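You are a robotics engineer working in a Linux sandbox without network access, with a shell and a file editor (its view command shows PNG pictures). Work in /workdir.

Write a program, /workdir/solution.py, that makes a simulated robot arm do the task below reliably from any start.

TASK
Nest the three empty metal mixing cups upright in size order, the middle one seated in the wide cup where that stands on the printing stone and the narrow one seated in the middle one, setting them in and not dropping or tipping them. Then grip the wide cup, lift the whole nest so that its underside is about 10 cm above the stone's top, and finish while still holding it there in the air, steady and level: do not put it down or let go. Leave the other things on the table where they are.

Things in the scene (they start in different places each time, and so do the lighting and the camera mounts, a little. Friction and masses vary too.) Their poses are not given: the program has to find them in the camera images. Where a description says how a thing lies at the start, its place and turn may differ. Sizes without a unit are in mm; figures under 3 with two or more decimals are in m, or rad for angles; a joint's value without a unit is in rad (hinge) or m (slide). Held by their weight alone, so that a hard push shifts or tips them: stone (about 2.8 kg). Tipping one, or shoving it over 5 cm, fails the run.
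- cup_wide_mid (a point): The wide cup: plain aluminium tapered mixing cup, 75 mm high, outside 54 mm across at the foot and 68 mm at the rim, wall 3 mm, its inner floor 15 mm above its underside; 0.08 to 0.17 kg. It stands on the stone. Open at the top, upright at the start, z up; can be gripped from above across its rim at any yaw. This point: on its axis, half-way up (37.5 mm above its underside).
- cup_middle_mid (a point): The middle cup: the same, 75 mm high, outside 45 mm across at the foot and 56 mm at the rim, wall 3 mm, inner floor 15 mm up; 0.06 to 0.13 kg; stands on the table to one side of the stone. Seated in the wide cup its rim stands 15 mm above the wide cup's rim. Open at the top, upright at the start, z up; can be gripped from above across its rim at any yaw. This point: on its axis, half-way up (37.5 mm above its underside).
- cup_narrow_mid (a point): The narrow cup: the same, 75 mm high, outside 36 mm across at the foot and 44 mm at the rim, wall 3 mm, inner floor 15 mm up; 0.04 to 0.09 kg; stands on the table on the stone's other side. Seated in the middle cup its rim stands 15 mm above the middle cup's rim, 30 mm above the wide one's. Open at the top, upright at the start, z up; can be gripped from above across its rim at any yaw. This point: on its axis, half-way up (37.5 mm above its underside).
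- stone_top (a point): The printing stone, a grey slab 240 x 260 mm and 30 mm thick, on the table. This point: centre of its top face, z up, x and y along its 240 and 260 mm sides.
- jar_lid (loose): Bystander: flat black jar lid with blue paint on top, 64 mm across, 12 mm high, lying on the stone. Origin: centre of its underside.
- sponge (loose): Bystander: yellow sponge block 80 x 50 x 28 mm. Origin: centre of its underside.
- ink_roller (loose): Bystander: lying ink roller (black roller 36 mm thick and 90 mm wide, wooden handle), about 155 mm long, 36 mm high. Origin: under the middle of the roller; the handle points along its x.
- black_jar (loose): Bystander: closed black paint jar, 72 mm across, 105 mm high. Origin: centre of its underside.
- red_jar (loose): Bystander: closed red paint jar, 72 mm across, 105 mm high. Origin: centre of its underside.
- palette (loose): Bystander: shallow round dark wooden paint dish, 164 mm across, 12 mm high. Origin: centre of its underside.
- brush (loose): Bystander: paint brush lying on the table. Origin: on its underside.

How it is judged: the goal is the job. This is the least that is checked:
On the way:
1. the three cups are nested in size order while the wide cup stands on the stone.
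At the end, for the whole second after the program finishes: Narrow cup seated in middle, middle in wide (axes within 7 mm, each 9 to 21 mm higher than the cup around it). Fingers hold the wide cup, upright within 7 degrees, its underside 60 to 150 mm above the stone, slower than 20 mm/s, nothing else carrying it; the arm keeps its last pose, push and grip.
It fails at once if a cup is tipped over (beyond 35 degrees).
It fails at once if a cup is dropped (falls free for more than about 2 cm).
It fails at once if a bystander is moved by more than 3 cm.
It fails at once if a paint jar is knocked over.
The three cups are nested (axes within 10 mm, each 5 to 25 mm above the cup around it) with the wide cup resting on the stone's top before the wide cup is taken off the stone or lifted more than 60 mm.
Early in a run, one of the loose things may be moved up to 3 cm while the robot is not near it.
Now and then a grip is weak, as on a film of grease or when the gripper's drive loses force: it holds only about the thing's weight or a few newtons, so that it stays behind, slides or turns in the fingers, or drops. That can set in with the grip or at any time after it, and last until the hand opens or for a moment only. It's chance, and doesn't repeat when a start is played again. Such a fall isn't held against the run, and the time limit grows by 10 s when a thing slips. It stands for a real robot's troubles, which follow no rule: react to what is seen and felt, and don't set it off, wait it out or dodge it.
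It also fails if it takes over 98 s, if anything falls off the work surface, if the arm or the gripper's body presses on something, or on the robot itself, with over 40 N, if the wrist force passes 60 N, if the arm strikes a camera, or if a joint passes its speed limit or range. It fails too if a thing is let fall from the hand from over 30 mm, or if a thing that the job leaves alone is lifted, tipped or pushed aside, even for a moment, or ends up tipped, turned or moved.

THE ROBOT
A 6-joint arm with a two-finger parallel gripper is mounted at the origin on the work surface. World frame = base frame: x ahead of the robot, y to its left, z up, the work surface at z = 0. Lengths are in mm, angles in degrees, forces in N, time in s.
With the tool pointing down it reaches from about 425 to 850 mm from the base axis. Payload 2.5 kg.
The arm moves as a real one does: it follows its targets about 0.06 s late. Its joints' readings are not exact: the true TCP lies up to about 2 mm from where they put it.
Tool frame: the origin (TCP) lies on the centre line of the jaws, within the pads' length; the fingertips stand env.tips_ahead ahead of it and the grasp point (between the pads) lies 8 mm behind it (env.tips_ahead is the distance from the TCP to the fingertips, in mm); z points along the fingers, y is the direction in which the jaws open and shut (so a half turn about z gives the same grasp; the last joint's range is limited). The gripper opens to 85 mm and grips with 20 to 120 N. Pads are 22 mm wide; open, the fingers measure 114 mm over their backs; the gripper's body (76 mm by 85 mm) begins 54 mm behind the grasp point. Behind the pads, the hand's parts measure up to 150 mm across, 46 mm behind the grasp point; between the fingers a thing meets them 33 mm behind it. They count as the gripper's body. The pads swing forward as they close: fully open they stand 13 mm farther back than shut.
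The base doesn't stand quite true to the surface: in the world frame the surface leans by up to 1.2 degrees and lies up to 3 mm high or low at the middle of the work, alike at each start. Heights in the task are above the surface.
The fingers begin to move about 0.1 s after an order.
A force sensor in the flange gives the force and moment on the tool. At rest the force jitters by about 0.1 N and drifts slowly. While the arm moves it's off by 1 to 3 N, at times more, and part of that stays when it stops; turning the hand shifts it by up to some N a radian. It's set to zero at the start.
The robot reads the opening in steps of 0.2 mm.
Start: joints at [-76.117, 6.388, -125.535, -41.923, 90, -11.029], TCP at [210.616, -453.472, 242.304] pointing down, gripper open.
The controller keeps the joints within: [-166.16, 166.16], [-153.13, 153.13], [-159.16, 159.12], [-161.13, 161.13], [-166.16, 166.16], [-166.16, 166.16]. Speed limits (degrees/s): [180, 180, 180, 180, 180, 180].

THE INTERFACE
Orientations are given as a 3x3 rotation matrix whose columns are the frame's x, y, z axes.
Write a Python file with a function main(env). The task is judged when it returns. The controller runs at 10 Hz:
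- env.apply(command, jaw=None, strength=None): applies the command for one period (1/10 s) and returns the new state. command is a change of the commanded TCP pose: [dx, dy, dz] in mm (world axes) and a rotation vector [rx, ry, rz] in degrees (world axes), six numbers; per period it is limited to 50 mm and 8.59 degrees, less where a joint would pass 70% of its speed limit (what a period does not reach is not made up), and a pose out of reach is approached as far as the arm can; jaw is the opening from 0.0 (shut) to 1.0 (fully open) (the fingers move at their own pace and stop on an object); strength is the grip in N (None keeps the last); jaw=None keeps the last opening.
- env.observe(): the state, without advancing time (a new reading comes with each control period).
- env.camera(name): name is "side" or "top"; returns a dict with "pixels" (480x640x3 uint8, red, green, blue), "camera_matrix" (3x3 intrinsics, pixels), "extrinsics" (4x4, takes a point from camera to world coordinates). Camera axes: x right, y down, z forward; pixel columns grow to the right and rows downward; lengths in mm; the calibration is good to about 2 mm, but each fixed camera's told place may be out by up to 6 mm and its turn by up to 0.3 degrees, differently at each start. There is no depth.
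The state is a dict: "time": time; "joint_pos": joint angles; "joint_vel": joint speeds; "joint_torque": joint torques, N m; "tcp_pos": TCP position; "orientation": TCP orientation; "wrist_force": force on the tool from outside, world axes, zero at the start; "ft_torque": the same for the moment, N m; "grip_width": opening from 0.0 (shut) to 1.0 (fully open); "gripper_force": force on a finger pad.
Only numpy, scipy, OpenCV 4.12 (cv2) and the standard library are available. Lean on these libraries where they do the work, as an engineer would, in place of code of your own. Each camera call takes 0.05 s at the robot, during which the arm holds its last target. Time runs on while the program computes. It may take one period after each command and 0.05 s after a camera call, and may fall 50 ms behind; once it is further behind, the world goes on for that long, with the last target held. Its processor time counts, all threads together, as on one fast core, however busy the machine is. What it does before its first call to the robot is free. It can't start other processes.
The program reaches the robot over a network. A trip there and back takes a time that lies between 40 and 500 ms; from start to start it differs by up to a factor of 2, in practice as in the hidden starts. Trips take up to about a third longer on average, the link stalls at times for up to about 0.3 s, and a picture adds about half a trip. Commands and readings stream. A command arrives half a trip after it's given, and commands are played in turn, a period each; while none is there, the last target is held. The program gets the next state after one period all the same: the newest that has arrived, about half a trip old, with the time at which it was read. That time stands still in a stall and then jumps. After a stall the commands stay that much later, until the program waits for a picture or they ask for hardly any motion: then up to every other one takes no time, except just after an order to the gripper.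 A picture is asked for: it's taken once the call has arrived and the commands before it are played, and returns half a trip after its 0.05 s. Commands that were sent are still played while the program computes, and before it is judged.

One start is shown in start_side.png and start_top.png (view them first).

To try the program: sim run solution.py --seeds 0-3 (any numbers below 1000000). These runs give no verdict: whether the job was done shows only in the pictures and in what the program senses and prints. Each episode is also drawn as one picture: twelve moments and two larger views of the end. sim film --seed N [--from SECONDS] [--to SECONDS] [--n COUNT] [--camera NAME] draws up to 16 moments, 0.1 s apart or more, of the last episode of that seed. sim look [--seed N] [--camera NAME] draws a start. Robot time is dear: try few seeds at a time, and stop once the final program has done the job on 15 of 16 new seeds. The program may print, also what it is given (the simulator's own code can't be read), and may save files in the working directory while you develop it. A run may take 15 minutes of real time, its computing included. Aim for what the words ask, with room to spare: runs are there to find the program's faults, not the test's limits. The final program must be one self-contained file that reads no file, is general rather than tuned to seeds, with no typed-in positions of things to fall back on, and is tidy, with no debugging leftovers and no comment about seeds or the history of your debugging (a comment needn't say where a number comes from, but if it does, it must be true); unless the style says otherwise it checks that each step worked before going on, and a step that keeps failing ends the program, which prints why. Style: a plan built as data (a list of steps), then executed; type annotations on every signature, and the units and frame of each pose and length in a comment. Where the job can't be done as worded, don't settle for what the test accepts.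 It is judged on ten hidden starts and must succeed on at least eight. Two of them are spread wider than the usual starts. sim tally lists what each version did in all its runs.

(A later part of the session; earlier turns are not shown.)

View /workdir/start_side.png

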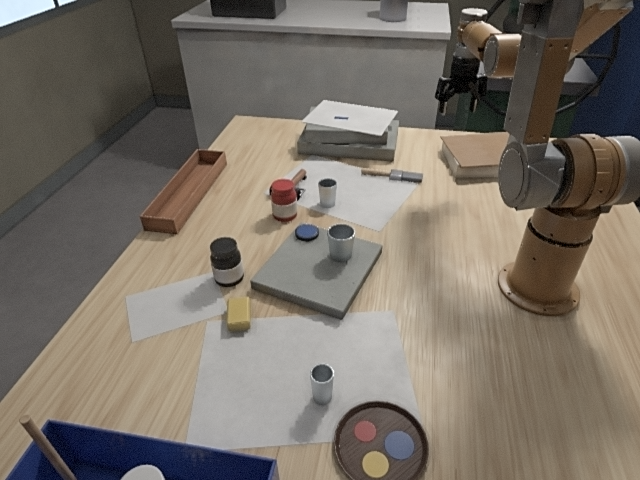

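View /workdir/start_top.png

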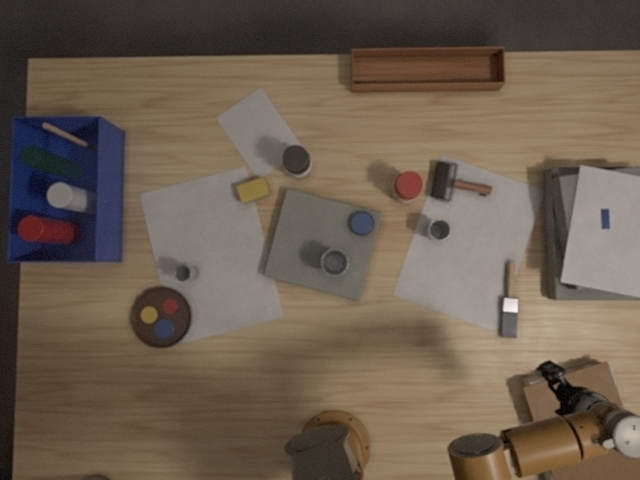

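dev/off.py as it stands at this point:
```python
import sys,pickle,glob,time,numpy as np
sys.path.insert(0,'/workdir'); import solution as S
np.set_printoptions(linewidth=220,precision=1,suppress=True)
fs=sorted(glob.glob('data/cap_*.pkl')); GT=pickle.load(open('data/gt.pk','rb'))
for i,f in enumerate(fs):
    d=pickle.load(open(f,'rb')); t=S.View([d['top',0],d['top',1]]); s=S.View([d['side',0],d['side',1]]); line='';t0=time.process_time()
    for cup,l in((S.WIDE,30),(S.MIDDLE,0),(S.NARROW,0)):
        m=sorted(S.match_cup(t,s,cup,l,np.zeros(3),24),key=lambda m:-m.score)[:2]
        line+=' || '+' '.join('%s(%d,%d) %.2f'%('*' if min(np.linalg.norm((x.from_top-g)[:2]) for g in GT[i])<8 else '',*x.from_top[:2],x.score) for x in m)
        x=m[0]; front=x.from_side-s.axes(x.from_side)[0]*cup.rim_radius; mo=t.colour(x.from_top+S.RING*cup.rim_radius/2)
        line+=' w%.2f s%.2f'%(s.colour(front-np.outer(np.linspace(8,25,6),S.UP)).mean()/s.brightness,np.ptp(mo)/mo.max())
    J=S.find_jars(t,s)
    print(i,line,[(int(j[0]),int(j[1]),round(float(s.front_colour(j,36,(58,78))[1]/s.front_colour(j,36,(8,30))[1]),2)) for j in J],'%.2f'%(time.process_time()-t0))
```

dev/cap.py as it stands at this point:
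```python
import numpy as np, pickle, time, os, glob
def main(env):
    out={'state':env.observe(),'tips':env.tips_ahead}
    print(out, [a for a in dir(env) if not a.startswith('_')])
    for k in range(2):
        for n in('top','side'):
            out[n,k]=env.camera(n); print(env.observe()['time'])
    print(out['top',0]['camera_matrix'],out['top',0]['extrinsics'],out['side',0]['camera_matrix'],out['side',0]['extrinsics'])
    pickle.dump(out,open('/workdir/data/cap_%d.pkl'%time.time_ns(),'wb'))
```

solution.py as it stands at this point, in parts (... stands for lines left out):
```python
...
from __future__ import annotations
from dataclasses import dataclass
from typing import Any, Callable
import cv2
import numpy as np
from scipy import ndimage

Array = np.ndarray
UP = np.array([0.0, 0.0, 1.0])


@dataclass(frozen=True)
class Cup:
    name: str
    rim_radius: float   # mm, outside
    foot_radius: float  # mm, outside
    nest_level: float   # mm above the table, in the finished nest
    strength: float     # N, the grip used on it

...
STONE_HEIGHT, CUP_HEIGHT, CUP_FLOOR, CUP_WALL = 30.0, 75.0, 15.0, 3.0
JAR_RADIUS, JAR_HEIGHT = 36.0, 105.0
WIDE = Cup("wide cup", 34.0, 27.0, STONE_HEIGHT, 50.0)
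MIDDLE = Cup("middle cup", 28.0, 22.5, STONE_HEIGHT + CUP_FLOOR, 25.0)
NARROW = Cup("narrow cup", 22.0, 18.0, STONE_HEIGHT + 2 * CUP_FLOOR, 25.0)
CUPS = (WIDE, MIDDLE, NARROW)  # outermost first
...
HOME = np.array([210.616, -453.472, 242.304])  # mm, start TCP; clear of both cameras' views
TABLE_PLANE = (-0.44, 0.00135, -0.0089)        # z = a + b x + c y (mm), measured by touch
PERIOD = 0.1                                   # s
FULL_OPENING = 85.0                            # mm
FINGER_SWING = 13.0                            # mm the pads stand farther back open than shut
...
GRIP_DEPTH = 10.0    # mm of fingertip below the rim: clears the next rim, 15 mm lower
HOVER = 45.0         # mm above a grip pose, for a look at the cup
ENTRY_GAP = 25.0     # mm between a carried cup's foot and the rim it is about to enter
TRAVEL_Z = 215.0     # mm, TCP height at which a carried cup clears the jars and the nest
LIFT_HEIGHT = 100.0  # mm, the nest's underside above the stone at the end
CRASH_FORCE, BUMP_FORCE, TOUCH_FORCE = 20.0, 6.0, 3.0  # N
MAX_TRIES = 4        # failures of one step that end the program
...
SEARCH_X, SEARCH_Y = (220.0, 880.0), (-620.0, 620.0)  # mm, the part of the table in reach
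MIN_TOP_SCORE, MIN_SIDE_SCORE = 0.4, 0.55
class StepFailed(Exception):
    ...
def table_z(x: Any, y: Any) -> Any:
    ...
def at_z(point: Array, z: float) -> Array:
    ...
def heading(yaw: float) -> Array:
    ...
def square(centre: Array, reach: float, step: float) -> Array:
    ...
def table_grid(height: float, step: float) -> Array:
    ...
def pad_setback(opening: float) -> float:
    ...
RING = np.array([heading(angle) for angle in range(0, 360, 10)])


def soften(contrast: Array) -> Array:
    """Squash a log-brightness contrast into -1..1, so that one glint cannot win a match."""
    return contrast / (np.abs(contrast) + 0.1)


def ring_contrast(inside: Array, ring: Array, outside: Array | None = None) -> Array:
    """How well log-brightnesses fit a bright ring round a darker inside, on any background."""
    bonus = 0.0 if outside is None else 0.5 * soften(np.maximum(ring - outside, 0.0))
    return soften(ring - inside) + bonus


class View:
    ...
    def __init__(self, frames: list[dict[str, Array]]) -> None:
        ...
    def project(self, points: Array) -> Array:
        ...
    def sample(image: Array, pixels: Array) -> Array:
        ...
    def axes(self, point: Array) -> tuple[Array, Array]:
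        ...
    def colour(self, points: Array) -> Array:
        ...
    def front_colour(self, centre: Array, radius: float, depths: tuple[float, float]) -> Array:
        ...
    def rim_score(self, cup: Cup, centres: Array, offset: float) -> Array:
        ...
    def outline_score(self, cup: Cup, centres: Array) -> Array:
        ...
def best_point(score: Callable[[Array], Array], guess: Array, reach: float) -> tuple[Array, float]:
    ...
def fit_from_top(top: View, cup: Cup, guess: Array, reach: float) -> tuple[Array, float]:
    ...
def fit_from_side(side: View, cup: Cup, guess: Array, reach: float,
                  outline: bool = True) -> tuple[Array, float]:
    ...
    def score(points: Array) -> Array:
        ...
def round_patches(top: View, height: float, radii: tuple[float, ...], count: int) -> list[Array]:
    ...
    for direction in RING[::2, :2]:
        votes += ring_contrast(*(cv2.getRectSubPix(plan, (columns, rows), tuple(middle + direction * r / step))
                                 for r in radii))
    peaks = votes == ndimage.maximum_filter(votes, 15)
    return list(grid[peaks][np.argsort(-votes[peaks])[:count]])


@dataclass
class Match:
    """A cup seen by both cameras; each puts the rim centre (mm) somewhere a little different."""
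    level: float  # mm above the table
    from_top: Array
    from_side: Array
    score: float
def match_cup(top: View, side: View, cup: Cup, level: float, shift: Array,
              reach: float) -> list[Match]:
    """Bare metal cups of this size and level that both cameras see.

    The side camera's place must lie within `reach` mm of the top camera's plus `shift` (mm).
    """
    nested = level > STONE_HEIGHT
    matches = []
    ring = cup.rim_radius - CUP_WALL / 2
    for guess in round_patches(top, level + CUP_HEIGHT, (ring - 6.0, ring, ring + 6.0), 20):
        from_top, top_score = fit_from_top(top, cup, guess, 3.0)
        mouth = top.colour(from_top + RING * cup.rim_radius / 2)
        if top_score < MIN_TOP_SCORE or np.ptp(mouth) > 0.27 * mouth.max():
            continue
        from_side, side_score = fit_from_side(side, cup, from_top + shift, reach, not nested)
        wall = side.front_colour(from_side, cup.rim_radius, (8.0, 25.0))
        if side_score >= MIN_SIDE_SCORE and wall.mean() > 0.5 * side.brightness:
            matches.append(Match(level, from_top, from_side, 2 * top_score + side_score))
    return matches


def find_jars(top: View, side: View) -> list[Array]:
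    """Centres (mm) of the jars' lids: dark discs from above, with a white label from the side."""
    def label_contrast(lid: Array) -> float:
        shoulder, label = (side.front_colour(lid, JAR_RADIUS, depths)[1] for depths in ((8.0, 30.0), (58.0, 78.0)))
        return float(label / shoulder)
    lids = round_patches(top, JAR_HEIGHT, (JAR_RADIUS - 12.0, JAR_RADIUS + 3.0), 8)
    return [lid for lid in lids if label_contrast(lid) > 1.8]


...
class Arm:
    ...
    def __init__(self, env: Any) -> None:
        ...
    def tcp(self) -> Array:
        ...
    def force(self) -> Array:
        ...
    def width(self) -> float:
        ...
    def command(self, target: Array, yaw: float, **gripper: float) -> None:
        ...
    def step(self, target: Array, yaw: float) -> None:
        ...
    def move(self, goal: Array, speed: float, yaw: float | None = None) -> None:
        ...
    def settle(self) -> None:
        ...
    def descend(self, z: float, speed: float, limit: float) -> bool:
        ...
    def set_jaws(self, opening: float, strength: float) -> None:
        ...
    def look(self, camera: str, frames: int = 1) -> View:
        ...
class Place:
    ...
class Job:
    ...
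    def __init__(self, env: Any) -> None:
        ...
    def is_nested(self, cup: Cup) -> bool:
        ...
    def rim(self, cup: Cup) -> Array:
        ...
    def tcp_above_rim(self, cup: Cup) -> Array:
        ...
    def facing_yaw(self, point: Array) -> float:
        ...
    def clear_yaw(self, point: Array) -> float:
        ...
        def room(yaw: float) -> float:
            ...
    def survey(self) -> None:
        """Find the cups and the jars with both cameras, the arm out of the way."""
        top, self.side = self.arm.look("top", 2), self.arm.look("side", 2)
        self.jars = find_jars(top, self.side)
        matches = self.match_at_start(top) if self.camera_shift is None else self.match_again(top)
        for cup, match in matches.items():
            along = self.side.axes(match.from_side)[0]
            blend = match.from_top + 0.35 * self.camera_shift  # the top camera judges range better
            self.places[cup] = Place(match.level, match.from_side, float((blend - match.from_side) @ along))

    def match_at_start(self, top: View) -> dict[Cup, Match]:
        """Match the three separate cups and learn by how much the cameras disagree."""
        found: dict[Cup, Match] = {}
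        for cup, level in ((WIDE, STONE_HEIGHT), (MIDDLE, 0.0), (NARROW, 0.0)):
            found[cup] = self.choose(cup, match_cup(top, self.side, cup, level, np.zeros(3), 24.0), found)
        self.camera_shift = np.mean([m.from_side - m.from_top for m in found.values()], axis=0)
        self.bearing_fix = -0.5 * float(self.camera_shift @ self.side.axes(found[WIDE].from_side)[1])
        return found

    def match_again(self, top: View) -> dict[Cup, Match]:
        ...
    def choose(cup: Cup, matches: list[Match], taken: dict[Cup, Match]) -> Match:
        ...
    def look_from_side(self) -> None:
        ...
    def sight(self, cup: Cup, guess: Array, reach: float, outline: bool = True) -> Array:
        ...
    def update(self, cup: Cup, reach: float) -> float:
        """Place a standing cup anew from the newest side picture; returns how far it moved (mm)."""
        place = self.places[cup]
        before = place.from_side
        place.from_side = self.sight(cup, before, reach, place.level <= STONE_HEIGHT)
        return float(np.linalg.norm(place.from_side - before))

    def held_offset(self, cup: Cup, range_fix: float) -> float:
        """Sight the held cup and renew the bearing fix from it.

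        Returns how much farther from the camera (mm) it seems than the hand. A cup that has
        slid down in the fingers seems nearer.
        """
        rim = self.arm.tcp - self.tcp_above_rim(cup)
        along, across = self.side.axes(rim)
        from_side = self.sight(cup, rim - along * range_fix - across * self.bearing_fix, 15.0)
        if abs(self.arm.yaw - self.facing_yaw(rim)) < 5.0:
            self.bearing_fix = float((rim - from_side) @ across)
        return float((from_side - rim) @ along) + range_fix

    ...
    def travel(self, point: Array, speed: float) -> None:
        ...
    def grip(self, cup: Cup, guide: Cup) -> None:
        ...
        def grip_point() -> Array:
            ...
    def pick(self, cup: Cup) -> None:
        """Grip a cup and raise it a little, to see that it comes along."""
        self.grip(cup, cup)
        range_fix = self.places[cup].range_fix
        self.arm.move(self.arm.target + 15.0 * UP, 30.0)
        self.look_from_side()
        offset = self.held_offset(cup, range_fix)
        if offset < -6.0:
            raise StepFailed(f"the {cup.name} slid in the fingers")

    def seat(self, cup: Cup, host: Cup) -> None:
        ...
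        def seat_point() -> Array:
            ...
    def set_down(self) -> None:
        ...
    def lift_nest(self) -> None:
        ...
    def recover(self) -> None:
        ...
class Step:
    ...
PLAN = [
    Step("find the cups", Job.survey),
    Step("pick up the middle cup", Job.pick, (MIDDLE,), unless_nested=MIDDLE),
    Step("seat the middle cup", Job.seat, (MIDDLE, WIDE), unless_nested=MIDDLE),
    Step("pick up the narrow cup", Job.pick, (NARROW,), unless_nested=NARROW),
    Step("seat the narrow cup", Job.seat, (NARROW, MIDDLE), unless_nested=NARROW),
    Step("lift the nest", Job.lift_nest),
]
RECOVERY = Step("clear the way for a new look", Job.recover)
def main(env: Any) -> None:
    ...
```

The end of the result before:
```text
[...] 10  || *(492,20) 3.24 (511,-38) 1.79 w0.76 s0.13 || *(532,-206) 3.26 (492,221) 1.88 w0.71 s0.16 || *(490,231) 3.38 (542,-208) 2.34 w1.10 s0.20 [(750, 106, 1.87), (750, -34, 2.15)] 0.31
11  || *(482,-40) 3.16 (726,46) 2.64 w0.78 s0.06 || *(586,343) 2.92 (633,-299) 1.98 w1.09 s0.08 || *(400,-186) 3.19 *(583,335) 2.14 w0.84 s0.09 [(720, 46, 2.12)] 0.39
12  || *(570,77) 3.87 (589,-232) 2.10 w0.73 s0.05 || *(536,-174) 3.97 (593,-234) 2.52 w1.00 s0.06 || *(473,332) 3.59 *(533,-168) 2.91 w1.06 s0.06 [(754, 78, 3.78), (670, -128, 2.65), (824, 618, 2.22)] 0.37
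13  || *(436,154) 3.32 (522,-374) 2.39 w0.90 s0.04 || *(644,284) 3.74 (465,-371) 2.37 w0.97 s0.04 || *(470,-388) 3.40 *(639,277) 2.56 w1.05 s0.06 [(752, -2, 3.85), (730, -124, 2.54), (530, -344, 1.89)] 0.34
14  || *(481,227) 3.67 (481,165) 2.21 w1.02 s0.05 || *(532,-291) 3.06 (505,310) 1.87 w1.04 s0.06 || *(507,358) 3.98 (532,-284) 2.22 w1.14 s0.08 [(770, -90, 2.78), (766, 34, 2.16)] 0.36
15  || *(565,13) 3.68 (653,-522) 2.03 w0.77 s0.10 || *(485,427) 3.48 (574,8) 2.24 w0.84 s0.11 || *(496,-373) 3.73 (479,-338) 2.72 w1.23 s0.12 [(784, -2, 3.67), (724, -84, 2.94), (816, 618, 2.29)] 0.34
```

```bash
cd /workdir; python3 - <<'E'
s=open('solution.py').read()
s=s.replace('''            matches.append(Match(level, from_top, from_side, 2 * top_score + side_score))
''','''            support = stone_share(top, from_top) if level >= STONE_HEIGHT else 0.0
            matches.append(Match(level, from_top, from_side, 2 * top_score + side_score + support))
''')
s=s.replace('''@dataclass
class Match''','''def stone_share(top: View, point: Array) -> float:
    """The share of the ground round a point (mm) that is grey and darker than the table."""
    ground = at_z(point, STONE_HEIGHT) + np.array([radius * RING for radius in (50.0, 65.0, 80.0)])
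    rgb = top.sample(top.rgb, top.project(ground))
    return float(np.mean(is_grey(rgb) & (rgb.mean(axis=-1) < top.brightness)))


@dataclass
class Match''')
s=s.replace('''def ring_contrast''','''def is_grey(rgb: Array) -> Array:
    """Whether colours (..., 3) are near enough to neutral to be metal, stone or paper."""
    return np.ptp(rgb, axis=-1) < 0.27 * rgb.max(axis=-1)


def ring_contrast''',1)
s=s.replace("np.ptp(mouth) > 0.27 * mouth.max()","not is_grey(mouth)")
s=s.replace("0.4, 0.55","0.3, 0.5")
a=s.index("        for cup, level in ((WIDE, STONE_HEIGHT), (MIDDLE"); b=s.index("        self.camera_shift = np.mean")
s=s[:a]+'''        for cup in (MIDDLE, NARROW):
            found[cup] = self.choose(cup, match_cup(top, self.side, cup, 0.0, np.zeros(3), 24.0), found)
        shift = np.mean([m.from_side - m.from_top for m in found.values()], axis=0)
        found[WIDE] = self.choose(WIDE, match_cup(top, self.side, WIDE, STONE_HEIGHT, shift, 7.5), found)
'''+s[b:]
s=s.replace("label_contrast(lid) > 1.8","label_contrast(lid) > 1.5")
s=s.replace('''        self.jars = find_jars(top, self.side)
        matches = self.match_at_start(top) if self.camera_shift is None else self.match_again(top)
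''','''        matches = self.match_at_start(top) if self.camera_shift is None else self.match_again(top)
        self.jars = [jar for jar in find_jars(top, self.side)
                     if all(np.linalg.norm((jar - m.from_top)[:2]) > 55.0 for m in matches.values())]
''')
open('solution.py','w').write(s)
E
cat > dev/off.py <<'E'
import sys,pickle,glob,time,numpy as np
sys.path.insert(0,'/workdir'); import solution as S
np.set_printoptions(linewidth=220,precision=1,suppress=True)
class Env:
    tips_ahead=11
    def __init__(s,d): s.d=d; s.k=0
    def observe(s): return s.d['state']
    def camera(s,n): s.k+=1; return s.d[n,s.k%2]
orig=S.Job.choose; L=[]
def ch(cup,matches,taken):
    m=orig(cup,matches,taken); o=[x.score for x in matches if np.linalg.norm(x.from_top-m.from_top)>35 and all(np.linalg.norm((x.from_top-t.from_top)[:2])>35 for t in taken.values())]
    L.append('%s(%d,%d) %.2f/%.2f'%(cup.name[0],*m.from_top[:2],m.score,max(o+[0]))); return m
S.Job.choose=staticmethod(ch)
for i,f in enumerate(sorted(glob.glob('data/cap_*.pkl'))):
    L.clear(); j=S.Job(Env(pickle.load(open(f,'rb')))); j.survey()
    print(i,' '.join(L),j.camera_shift[:2],[(int(q[0]),int(q[1])) for q in j.jars],[round(j.clear_yaw(j.rim(c))-j.facing_yaw(j.rim(c))) for c in S.CUPS])
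E
python3 dev/off.py
cat > dev/tail.py <<'E'

# ---- development recorder ----
import pickle as _pk, time as _t
class _Rec:
    def __init__(s,env): s.env=env; s.tips_ahead=env.tips_ahead; s.log=[]; s.pics=[]
    def observe(s): return s.env.observe()
    def apply(s,c,**k):
        st=s.env.apply(c,**k); s.log.append((c,k,st)); return st
    def camera(s,n):
        q=s.env.camera(n); s.pics.append((n,q,s.env.observe())); return q
np.set_printoptions(precision=1,suppress=True,linewidth=200)
_main=main; _L=[]
def _wrap(cls,name,fmt):
    f=getattr(cls,name)
    def g(self,*a,**k):
        r=f(self,*a,**k); _L.append(fmt(self,a,r)); return r
    setattr(cls,name,g)
_ffs=fit_from_side; _last={}
def fit_from_side(side,cup,guess,reach,outline=True):
    p,s=_ffs(side,cup,guess,reach,outline); al,ac=side.axes(p); _last['s']='%s[%.1f,%.1f|%.2f]'%(cup.name[0],(p-guess)@al,(p-guess)@ac,s); return p,s
_wrap(Job,'sight',lambda s,a,r:_last['s'])
_wrap(Job,'held_offset',lambda s,a,r:'HELD')
_wrap(Job,'set_down',lambda s,a,r:'\n')
_wrap(Arm,'descend',lambda s,a,r:'touch(%+.1f)'%(s.tcp[2]-a[0]) if r else '.')
_wrap(Arm,'set_jaws',lambda s,a,r:'jaw%.1f@%.0fs'%(s.width,s.state['time']))
def main(env):
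    r=_Rec(env); tag=_t.time_ns()%10**12
    try: _main(r)
    finally:
        print('rec',tag,'\n',' '.join(_L))
        _pk.dump((r.log,r.pics),open('/workdir/data/run_%d.pk'%tag,'wb'))
        d={'state':r.log[0][2] if r.log else env.observe()}
        for k,(n,q,_) in enumerate(r.pics[:4]): d[n,k%2]=q
        _pk.dump(d,open('/workdir/data/cap_%d.pkl'%_t.time_ns(),'wb'))
E
cat > dev/go.sh <<'E'
cd /workdir; cat solution.py dev/tail.py > dev/rec.py; sim run dev/rec.py --seeds $1
E
time sh dev/go.sh 20-23
```

```text
0 m(567,424) 3.11/2.21 n(499,-219) 3.25/2.01 w(482,76) 4.28/2.20 [ 4.4 -7.1] [(674, 122), (724, -176)] [0, 0, 0]
1 m(576,-357) 3.12/2.23 n(415,211) 3.43/1.73 w(441,87) 4.00/2.84 [0.8 6.7] [(678, -148), (720, -60), (832, 618)] [0, 0, 0]
2 m(532,232) 3.36/2.29 n(516,-370) 3.30/2.50 w(605,-58) 3.58/2.18 [-0.5 -0.5] [(746, 126), (788, -24)] [0, 0, 0]
3 m(540,-377) 2.93/2.23 n(509,366) 3.34/2.24 w(547,150) 3.74/2.29 [-7.1  6.7] [(694, 114), (774, 36)] [0, 0, 0]
4 m(512,404) 3.01/2.06 n(561,-291) 3.14/2.17 w(502,47) 2.76/1.90 [-1.6  0.5] [(726, -100), (706, 184)] [0, 0, 0]
5 m(472,-194) 3.10/2.06 n(537,248) 3.31/1.94 w(537,43) 3.87/2.08 [-0.   4.5] [(722, 196), (768, 20)] [0, 0, 0]
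6 m(432,209) 3.11/2.15 n(482,-212) 3.28/1.74 w(515,-32) 4.24/2.06 [-0.6  5.8] [(668, 158), (750, -58)] [0, 0, 0]
7 m(354,-386) 2.91/1.81 n(354,293) 3.24/1.88 w(433,62) 4.05/2.59 [0.2 5.9] [(786, -80), (706, 66)] [0, 0, 0]
8 m(399,298) 3.18/2.15 n(486,-207) 3.04/2.41 w(454,166) 4.38/2.11 [-2.8 -2.8] [(698, -36), (716, -196), (816, 610)] [0, 0, 0]
9 m(556,233) 2.67/2.23 n(453,-359) 2.98/1.90 w(438,-11) 3.93/2.16 [12.5 -1.2] [(716, 130), (686, -152), (640, -332)] [0, 0, 0]
10 m(532,-206) 3.26/1.88 n(490,231) 3.38/1.89 w(492,20) 4.22/2.58 [-5.2 14.5] [(750, 106), (750, -34)] [0, 0, 0]
11 m(586,343) 2.92/1.98 n(400,-186) 3.19/2.04 w(482,-40) 4.13/2.68 [-3.2 10.8] [(720, 46), (728, -92)] [0, 0, 0]
12 m(536,-174) 3.97/2.52 n(473,332) 3.59/2.28 w(570,77) 4.83/2.57 [ 3.2 -3.8] [(754, 78), (670, -128), (824, 618)] [0, 0, 0]
13 m(644,284) 3.74/2.37 n(470,-388) 3.40/2.45 w(436,154) 3.69/2.62 [ 4.8 -5. ] [(752, -2), (730, -124), (530, -344)] [0, 0, -40]
14 m(532,-291) 3.06/1.87 n(507,358) 3.98/1.97 w(481,227) 4.44/3.09 [-9.  -7.8] [(770, -90), (766, 34), (484, 84)] [0, 0, 0]
15 m(485,427) 3.48/2.24 n(496,-373) 3.73/2.72 w(565,13) 4.24/2.32 [-4.3  3.1] [(784, -2), (724, -84), (816, 618)] [0, 0, 0]
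seed 20: ran (50.12 s, 0.29 s of it while the program computed)
  peaks (forces smoothed over 0.04 s; joint_speed as a share of its limit): {'wrist_N': 10.1, 'joint_speed': 0.25}
  printed:
    48.7 s: holding the nest above the stone.
    rec 961122802408 
     m[0.0,0.0|1.49] . m[-0.5,0.1|1.48] jaw54.5@8s m[-3.1,1.2|1.35] HELD w[0.0,0.0|1.39] m[-0.8,-0.6|1.36] HELD . . . touch(+3.0) jaw85.0@19s 
     m[-0.5,0.1|1.43] n[1.0,0.4|1.35] . n[-1.8,-0.6|1.20] jaw42.4@27s n[-2.1,-1.9|1.02] HELD m[0.7,-0.1|1.30] n[-0.7,1.9|1.52] HELD . . . touch(+2.7) jaw85.0@38s 
     n[-1.5,-0.0|1.57] n[0.0,0.0|1.55] . n[-0.1,-0.5|1.34] jaw65.2@44s n[-0.4,0.8|1.29] n[0.4,0.7|1.37] n[-1.1,0.9|1.35]
seed 21: ran (51.67 s, 0.34 s of it while the program computed)
  peaks (forces smoothed over 0.04 s; joint_speed as a share of its limit): {'wrist_N': 9.62, 'joint_speed': 0.29}
  printed:
    50.3 s: holding the nest above the stone.
    rec 961158378686 
     m[0.2,-0.3|1.46] . m[0.0,0.0|1.49] jaw53.1@8s m[-4.5,2.2|1.20] HELD w[-1.1,-0.4|1.27] m[-2.3,-3.5|1.28] HELD . . . touch(+2.8) jaw84.3@20s 
     m[0.7,1.4|1.48] n[8.2,18.5|1.44] . n[-0.2,0.1|1.42] jaw42.4@28s n[-1.0,2.1|1.31] HELD m[-0.7,0.1|1.32] n[-2.9,-2.9|1.31] HELD . . . touch(+2.7) jaw84.8@39s 
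     n[-0.4,0.6|1.52] n[0.3,0.2|1.49] . n[-3.4,1.3|1.20] jaw63.6@45s n[0.1,2.5|1.40] n[2.4,-2.9|1.33] n[0.9,4.4|1.48]
seed 22: ran (68.08 s, 0.38 s of it while the program computed)
  peaks (forces smoothed over 0.04 s; joint_speed as a share of its limit): {'wrist_N': 11.84, 'joint_speed': 0.36}
  printed:
    47.0 s: could not lift the nest: the nest slid in the fingers
    66.7 s: holding the nest above the stone.
    rec 961180402895 
     m[-13.8,-7.2|1.22] . m[-0.5,0.1|1.24] jaw53.7@10s m[-1.1,-2.3|1.02] HELD w[0.7,-0.6|1.10] m[-2.1,-0.2|1.33] HELD . . . touch(+3.0) jaw84.8@21s 
     m[-2.4,-0.7|1.36] n[0.0,0.0|1.44] . n[0.7,-0.1|1.46] jaw41.7@29s n[2.4,0.9|1.28] HELD m[-1.0,-0.1|1.25] n[2.0,-0.3|1.41] HELD . . . touch(+2.6) jaw85.0@40s 
     n[0.2,-0.0|1.47] n[0.0,0.0|1.49] . n[1.6,0.5|1.48] jaw67.6@46s n[0.2,-2.3|1.49] n[-5.4,-0.7|1.48] . touch(+5.6) jaw85.0@49s 
     jaw85.0@49s n[0.6,0.7|1.44] . jaw65.0@62s n[-1.1,-2.6|0.85] n[-2.7,2.4|0.90] n[-2.8,1.4|0.79]
seed 23: ran (50.88 s, 0.3 s of it while the program computed)
  peaks (forces smoothed over 0.04 s; joint_speed as a share of its limit): {'wrist_N': 11.03, 'joint_speed': 0.25}
  printed:
    49.5 s: holding the nest above the stone.
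    rec 961127492408 
     m[-1.5,0.0|1.46] . m[-2.1,-0.4|1.43] jaw54.5@7s m[-1.0,2.7|1.49] HELD w[-1.0,-0.1|1.11] m[1.8,-1.9|1.43] HELD . . . touch(+3.0) jaw85.0@19s 
     m[0.2,-0.5|1.60] n[5.6,-15.4|1.60] . n[0.0,0.0|1.61] jaw42.4@28s n[0.1,-2.6|1.35] HELD m[-0.5,0.3|1.52] n[-2.0,2.7|1.45] HELD . . . touch(+2.5) jaw85.0@39s 
     n[-1.0,0.4|1.77] n[-0.2,0.3|1.74] . n[0.5,-0.3|1.67] jaw64.8@45s n[-0.3,-0.5|1.40] n[-0.2,0.8|1.26] n[-1.3,2.1|1.41]
seed 20 drawn, picture: /workdir/pics/film_23_20.png
seed 21 drawn, picture: /workdir/pics/film_23_21.png
seed 22 drawn, picture: /workdir/pics/film_23_22.png
seed 23 drawn, picture: /workdir/pics/film_23_23.png
4 run

real	1m27.455s
user	0m0.036s
sys	0m0.015s
```

View /workdir/pics/film_23_22.png

```bash
cd /workdir; cat > dev/sheet.py <<'E'
import sys,pickle,numpy as np,cv2
sys.path.insert(0,'/workdir'); import solution as S
rows=[]
for tag in sys.argv[1:]:
    log,pics=pickle.load(open('data/run_%s.pk'%tag,'rb')); ims=[]
    for n,q,st in pics:
        if n!='side' or np.linalg.norm(st['tcp_pos']-S.HOME)<20: continue
        c=S.View([q]).project(st['tcp_pos']-[0,0,35])
        im=cv2.resize(cv2.getRectSubPix(q['pixels'],(64,90),tuple(map(float,c))),(228,320),interpolation=cv2.INTER_CUBIC)[...,::-1].copy()
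        cv2.putText(im,'%.1f'%st['time'],(5,20),0,.7,(0,0,255),2); ims.append(im)
    ims+=[ims[0]*0]*(-len(ims)%8); rows+=[np.hstack(ims[i:i+8]) for i in range(0,len(ims),8)]
cv2.imwrite('pics/sheet.png',np.vstack(rows))
E
cat > dev/tr.py <<'E'
import sys,pickle,numpy as np
np.set_printoptions(precision=1,suppress=True)
log,pics=pickle.load(open('data/run_%s.pk'%sys.argv[1],'rb'))
for c,k,s in log:
    if float(sys.argv[2])<s['time']<float(sys.argv[3]): print('%.2f'%s['time'],s['tcp_pos'],s['wrist_force'],'w%.1f g%.1f'%(s['grip_width']*85,s['gripper_force']),k or '')
E
python3 dev/sheet.py 961180402895 961158378686; python3 dev/tr.py 961180402895 44 50
```

View /workdir/pics/sheet.png

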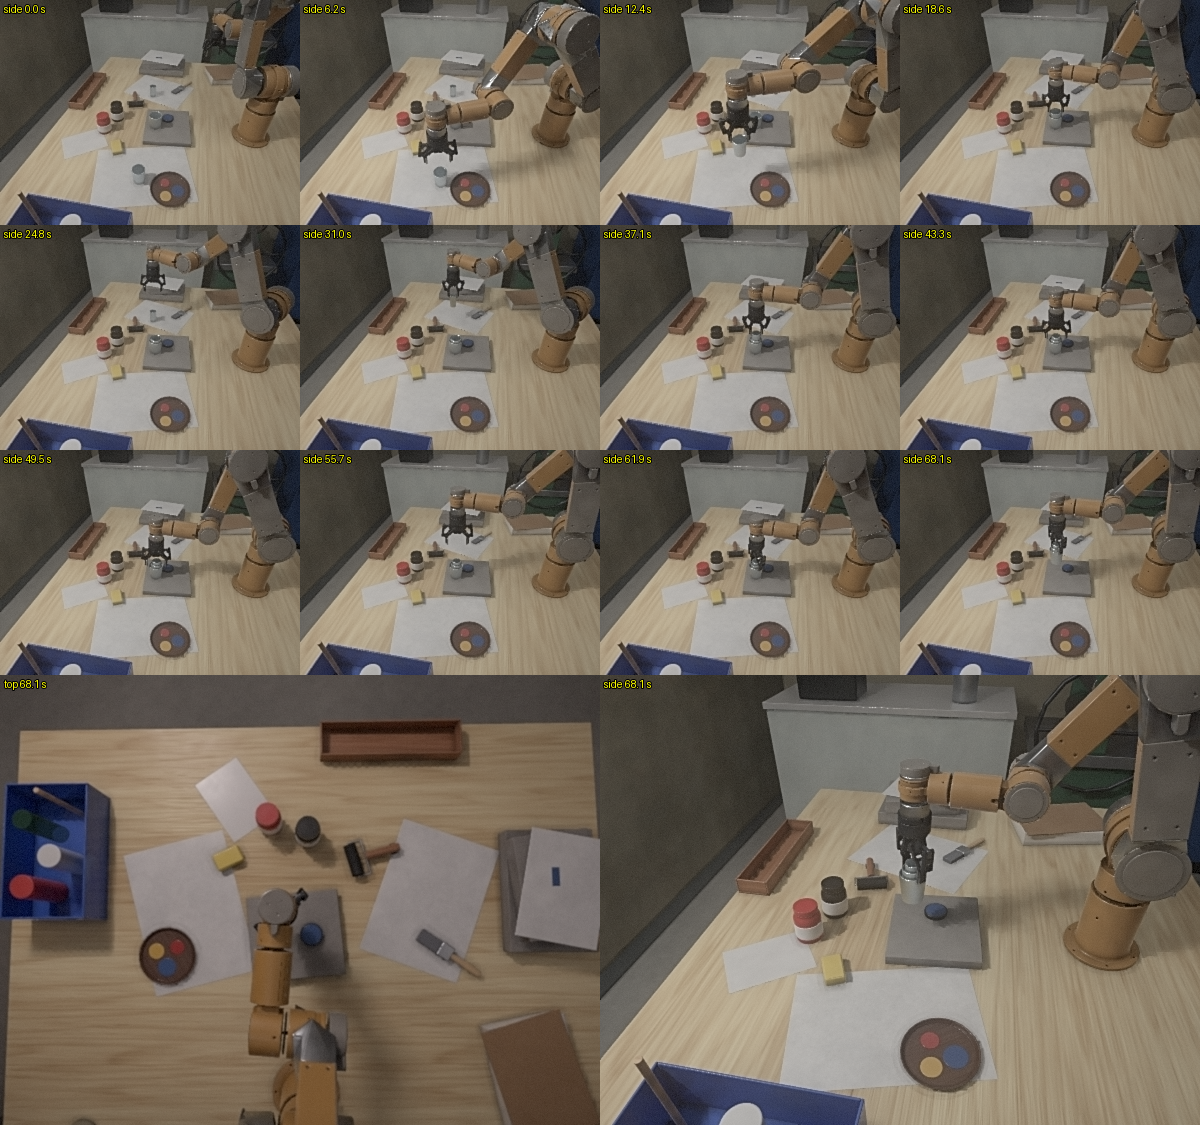

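```text
44.05 [489.9  53.8 103. ] [-0.5  0.2  0.2] w85.0 g0.0 
44.16 [489.9  53.8 101.3] [0.3 0.7 0.2] w85.0 g0.0 
44.25 [489.9  53.8 100. ] [-0.4  0.2  0.5] w85.0 g0.0 
44.35 [489.8  53.8  98.6] [-0.4 -0.1  0.6] w85.0 g0.0 
44.45 [489.7  53.8  98.1] [-0.6  0.1  0.1] w85.0 g0.0 
44.56 [489.8  53.8  98.1] [-0.6 -0.1  0.3] w85.0 g0.0 
44.79 [489.8  53.8  98.2] [-0.4  0.1  0.8] w85.0 g0.0 {'jaw': 0.0, 'strength': 50.0}
44.92 [489.8  53.8  98.2] [-0.7  0.2  0.6] w84.5 g0.0 {'jaw': 0.0, 'strength': 50.0}
45.04 [490.1  53.8  98.5] [0.3 1.1 2.3] w69.4 g0.4 {'jaw': 0.0, 'strength': 50.0}
45.13 [491.1  53.7  99.6] [-2.2  1.5 10.9] w65.4 g54.8 {'jaw': 0.0, 'strength': 50.0}
45.23 [491.   53.7  99.4] [0.8 1.1 6.3] w65.4 g55.8 {'jaw': 0.0, 'strength': 50.0}
45.32 [490.1  53.8  98.5] [0.1 1.3 0.9] w67.5 g11.7 {'jaw': 0.0, 'strength': 50.0}
45.44 [490.1  53.7  98.6] [-1.1  0.   0.3] w67.6 g8.5 {'jaw': 0.0, 'strength': 50.0}
45.52 [490.1  53.7  98.6] [-1.1  0.2  0. ] w67.6 g8.3 {'jaw': 0.0, 'strength': 50.0}
45.52 [490.1  53.7  98.6] [-1.1  0.2  0. ] w67.6 g8.3 {'jaw': 0.0, 'strength': 50.0}
45.52 [490.1  53.7  98.6] [-1.1  0.2  0. ] w67.6 g8.3 {'jaw': 0.0, 'strength': 50.0}
45.84 [490.1  53.7  98.6] [-0.9 -0.   0.5] w67.6 g8.3 {'jaw': 0.0, 'strength': 50.0}
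45.93 [490.1  53.7  98.6] [-1.   0.1  0.1] w67.6 g8.3 
46.23 [490.2  53.7  98.6] [-1.1 -0.   0.3] w67.6 g8.3 
46.31 [489.8  53.7  99. ] [ 0.1  0.5 -0.9] w67.6 g8.1 
46.42 [489.1  53.8 102.3] [-0.1 -0.5 -2.9] w65.0 g55.9 
46.52 [488.3  54.  107. ] [-0.5  0.3 -3.5] w65.0 g56.0 
46.60 [489.4  54.  112.2] [ 0.   0.6 -2.9] w65.0 g56.0 
46.72 [489.7  54.  114. ] [-0.5  0.2 -3. ] w65.0 g56.0 
46.83 [489.6  54.  113.9] [-0.4  0.3 -3.1] w65.0 g56.0 
47.12 [489.9  53.9 114. ] [-0.1 -0.  -2.7] w65.0 g56.0 
47.22 [489.6  54.  112.6] [-0.2 -0.3 -2.4] w65.0 g56.0 
47.31 [489.8  53.9 111.1] [ 0.1  0.2 -2.9] w65.0 g56.0 
47.41 [489.9  53.9 109.7] [-0.6  0.5 -2.7] w65.0 g56.0 
47.50 [490.2  53.8 109.3] [-0.3  0.2 -2.6] w65.0 g56.0 
47.62 [490.3  53.8 108.5] [-0.   0.1 -3.1] w65.0 g56.0 
47.72 [490.   53.9 107.6] [-0.4  0.3 -3. ] w65.0 g56.0 
47.81 [490.   53.9 106.8] [-0.5 -0.1 -3.1] w65.0 g56.0 
47.90 [489.9  53.9 106.1] [-0.9  0.3 -3. ] w65.0 g56.0 
48.01 [489.9  53.9 105.2] [-0.3  0.5 -3. ] w65.0 g56.0 
48.11 [489.9  53.9 104.4] [-0.5 -0.  -2.9] w65.0 g56.0 
48.22 [489.9  53.9 103.5] [-0.4  0.1 -2.8] w65.0 g56.0 
48.30 [489.9  53.9 102.8] [-0.5  0.3 -2.9] w65.0 g56.0 
48.41 [489.9  53.9 102. ] [-0.2  0.2 -2.5] w65.0 g56.0 
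48.51 [489.9  53.8 101.5] [-0.6  0.3 -1.8] w65.0 g56.1 
48.61 [490.   53.8 101.5] [-0.9  0.  -1.1] w65.0 g56.2 
48.72 [490.1  53.8 101.5] [-1.   0.4  0.3] w65.0 g56.3 
48.82 [490.5  53.8 101.5] [-2.4  0.2  4. ] w65.0 g56.6 
48.91 [490.7  53.7 101.4] [-2.8  0.7  8. ] w65.0 g56.9 
49.02 [490.8  53.8 101.5] [-0.4  0.5  3.5] w65.0 g56.5 {'jaw': 1.0, 'strength': 25.0}
49.11 [490.1  53.9 101.5] [ 0.5  0.2 -0.7] w65.0 g56.2 {'jaw': 1.0, 'strength': 25.0}
49.21 [489.8  53.9 101.4] [-0.2  0.3  0.2] w77.4 g0.0 {'jaw': 1.0, 'strength': 25.0}
49.32 [489.8  53.9 101.6] [-0.8  0.6 -0.1] w85.0 g0.0 {'jaw': 1.0, 'strength': 25.0}
49.42 [489.8  53.9 101.7] [-0.9  0.5 -0.1] w85.0 g0.0 {'jaw': 1.0, 'strength': 25.0}
49.50 [489.8  53.9 101.8] [-0.9  0.3  0.2] w85.0 g0.0 
49.62 [489.1  53.9 102.7] [-0.6  0.5 -0.8] w85.0 g0.0 
49.72 [488.   53.9 108.5] [-0.6 -0.1 -0.2] w85.0 g0.0 
49.82 [488.1  53.8 121.1] [-0.8 -0.8 -0.7] w85.0 g0.0 
49.91 [488.3  53.8 136.8] [-1.9  0.  -0. ] w85.0 g0.0
```

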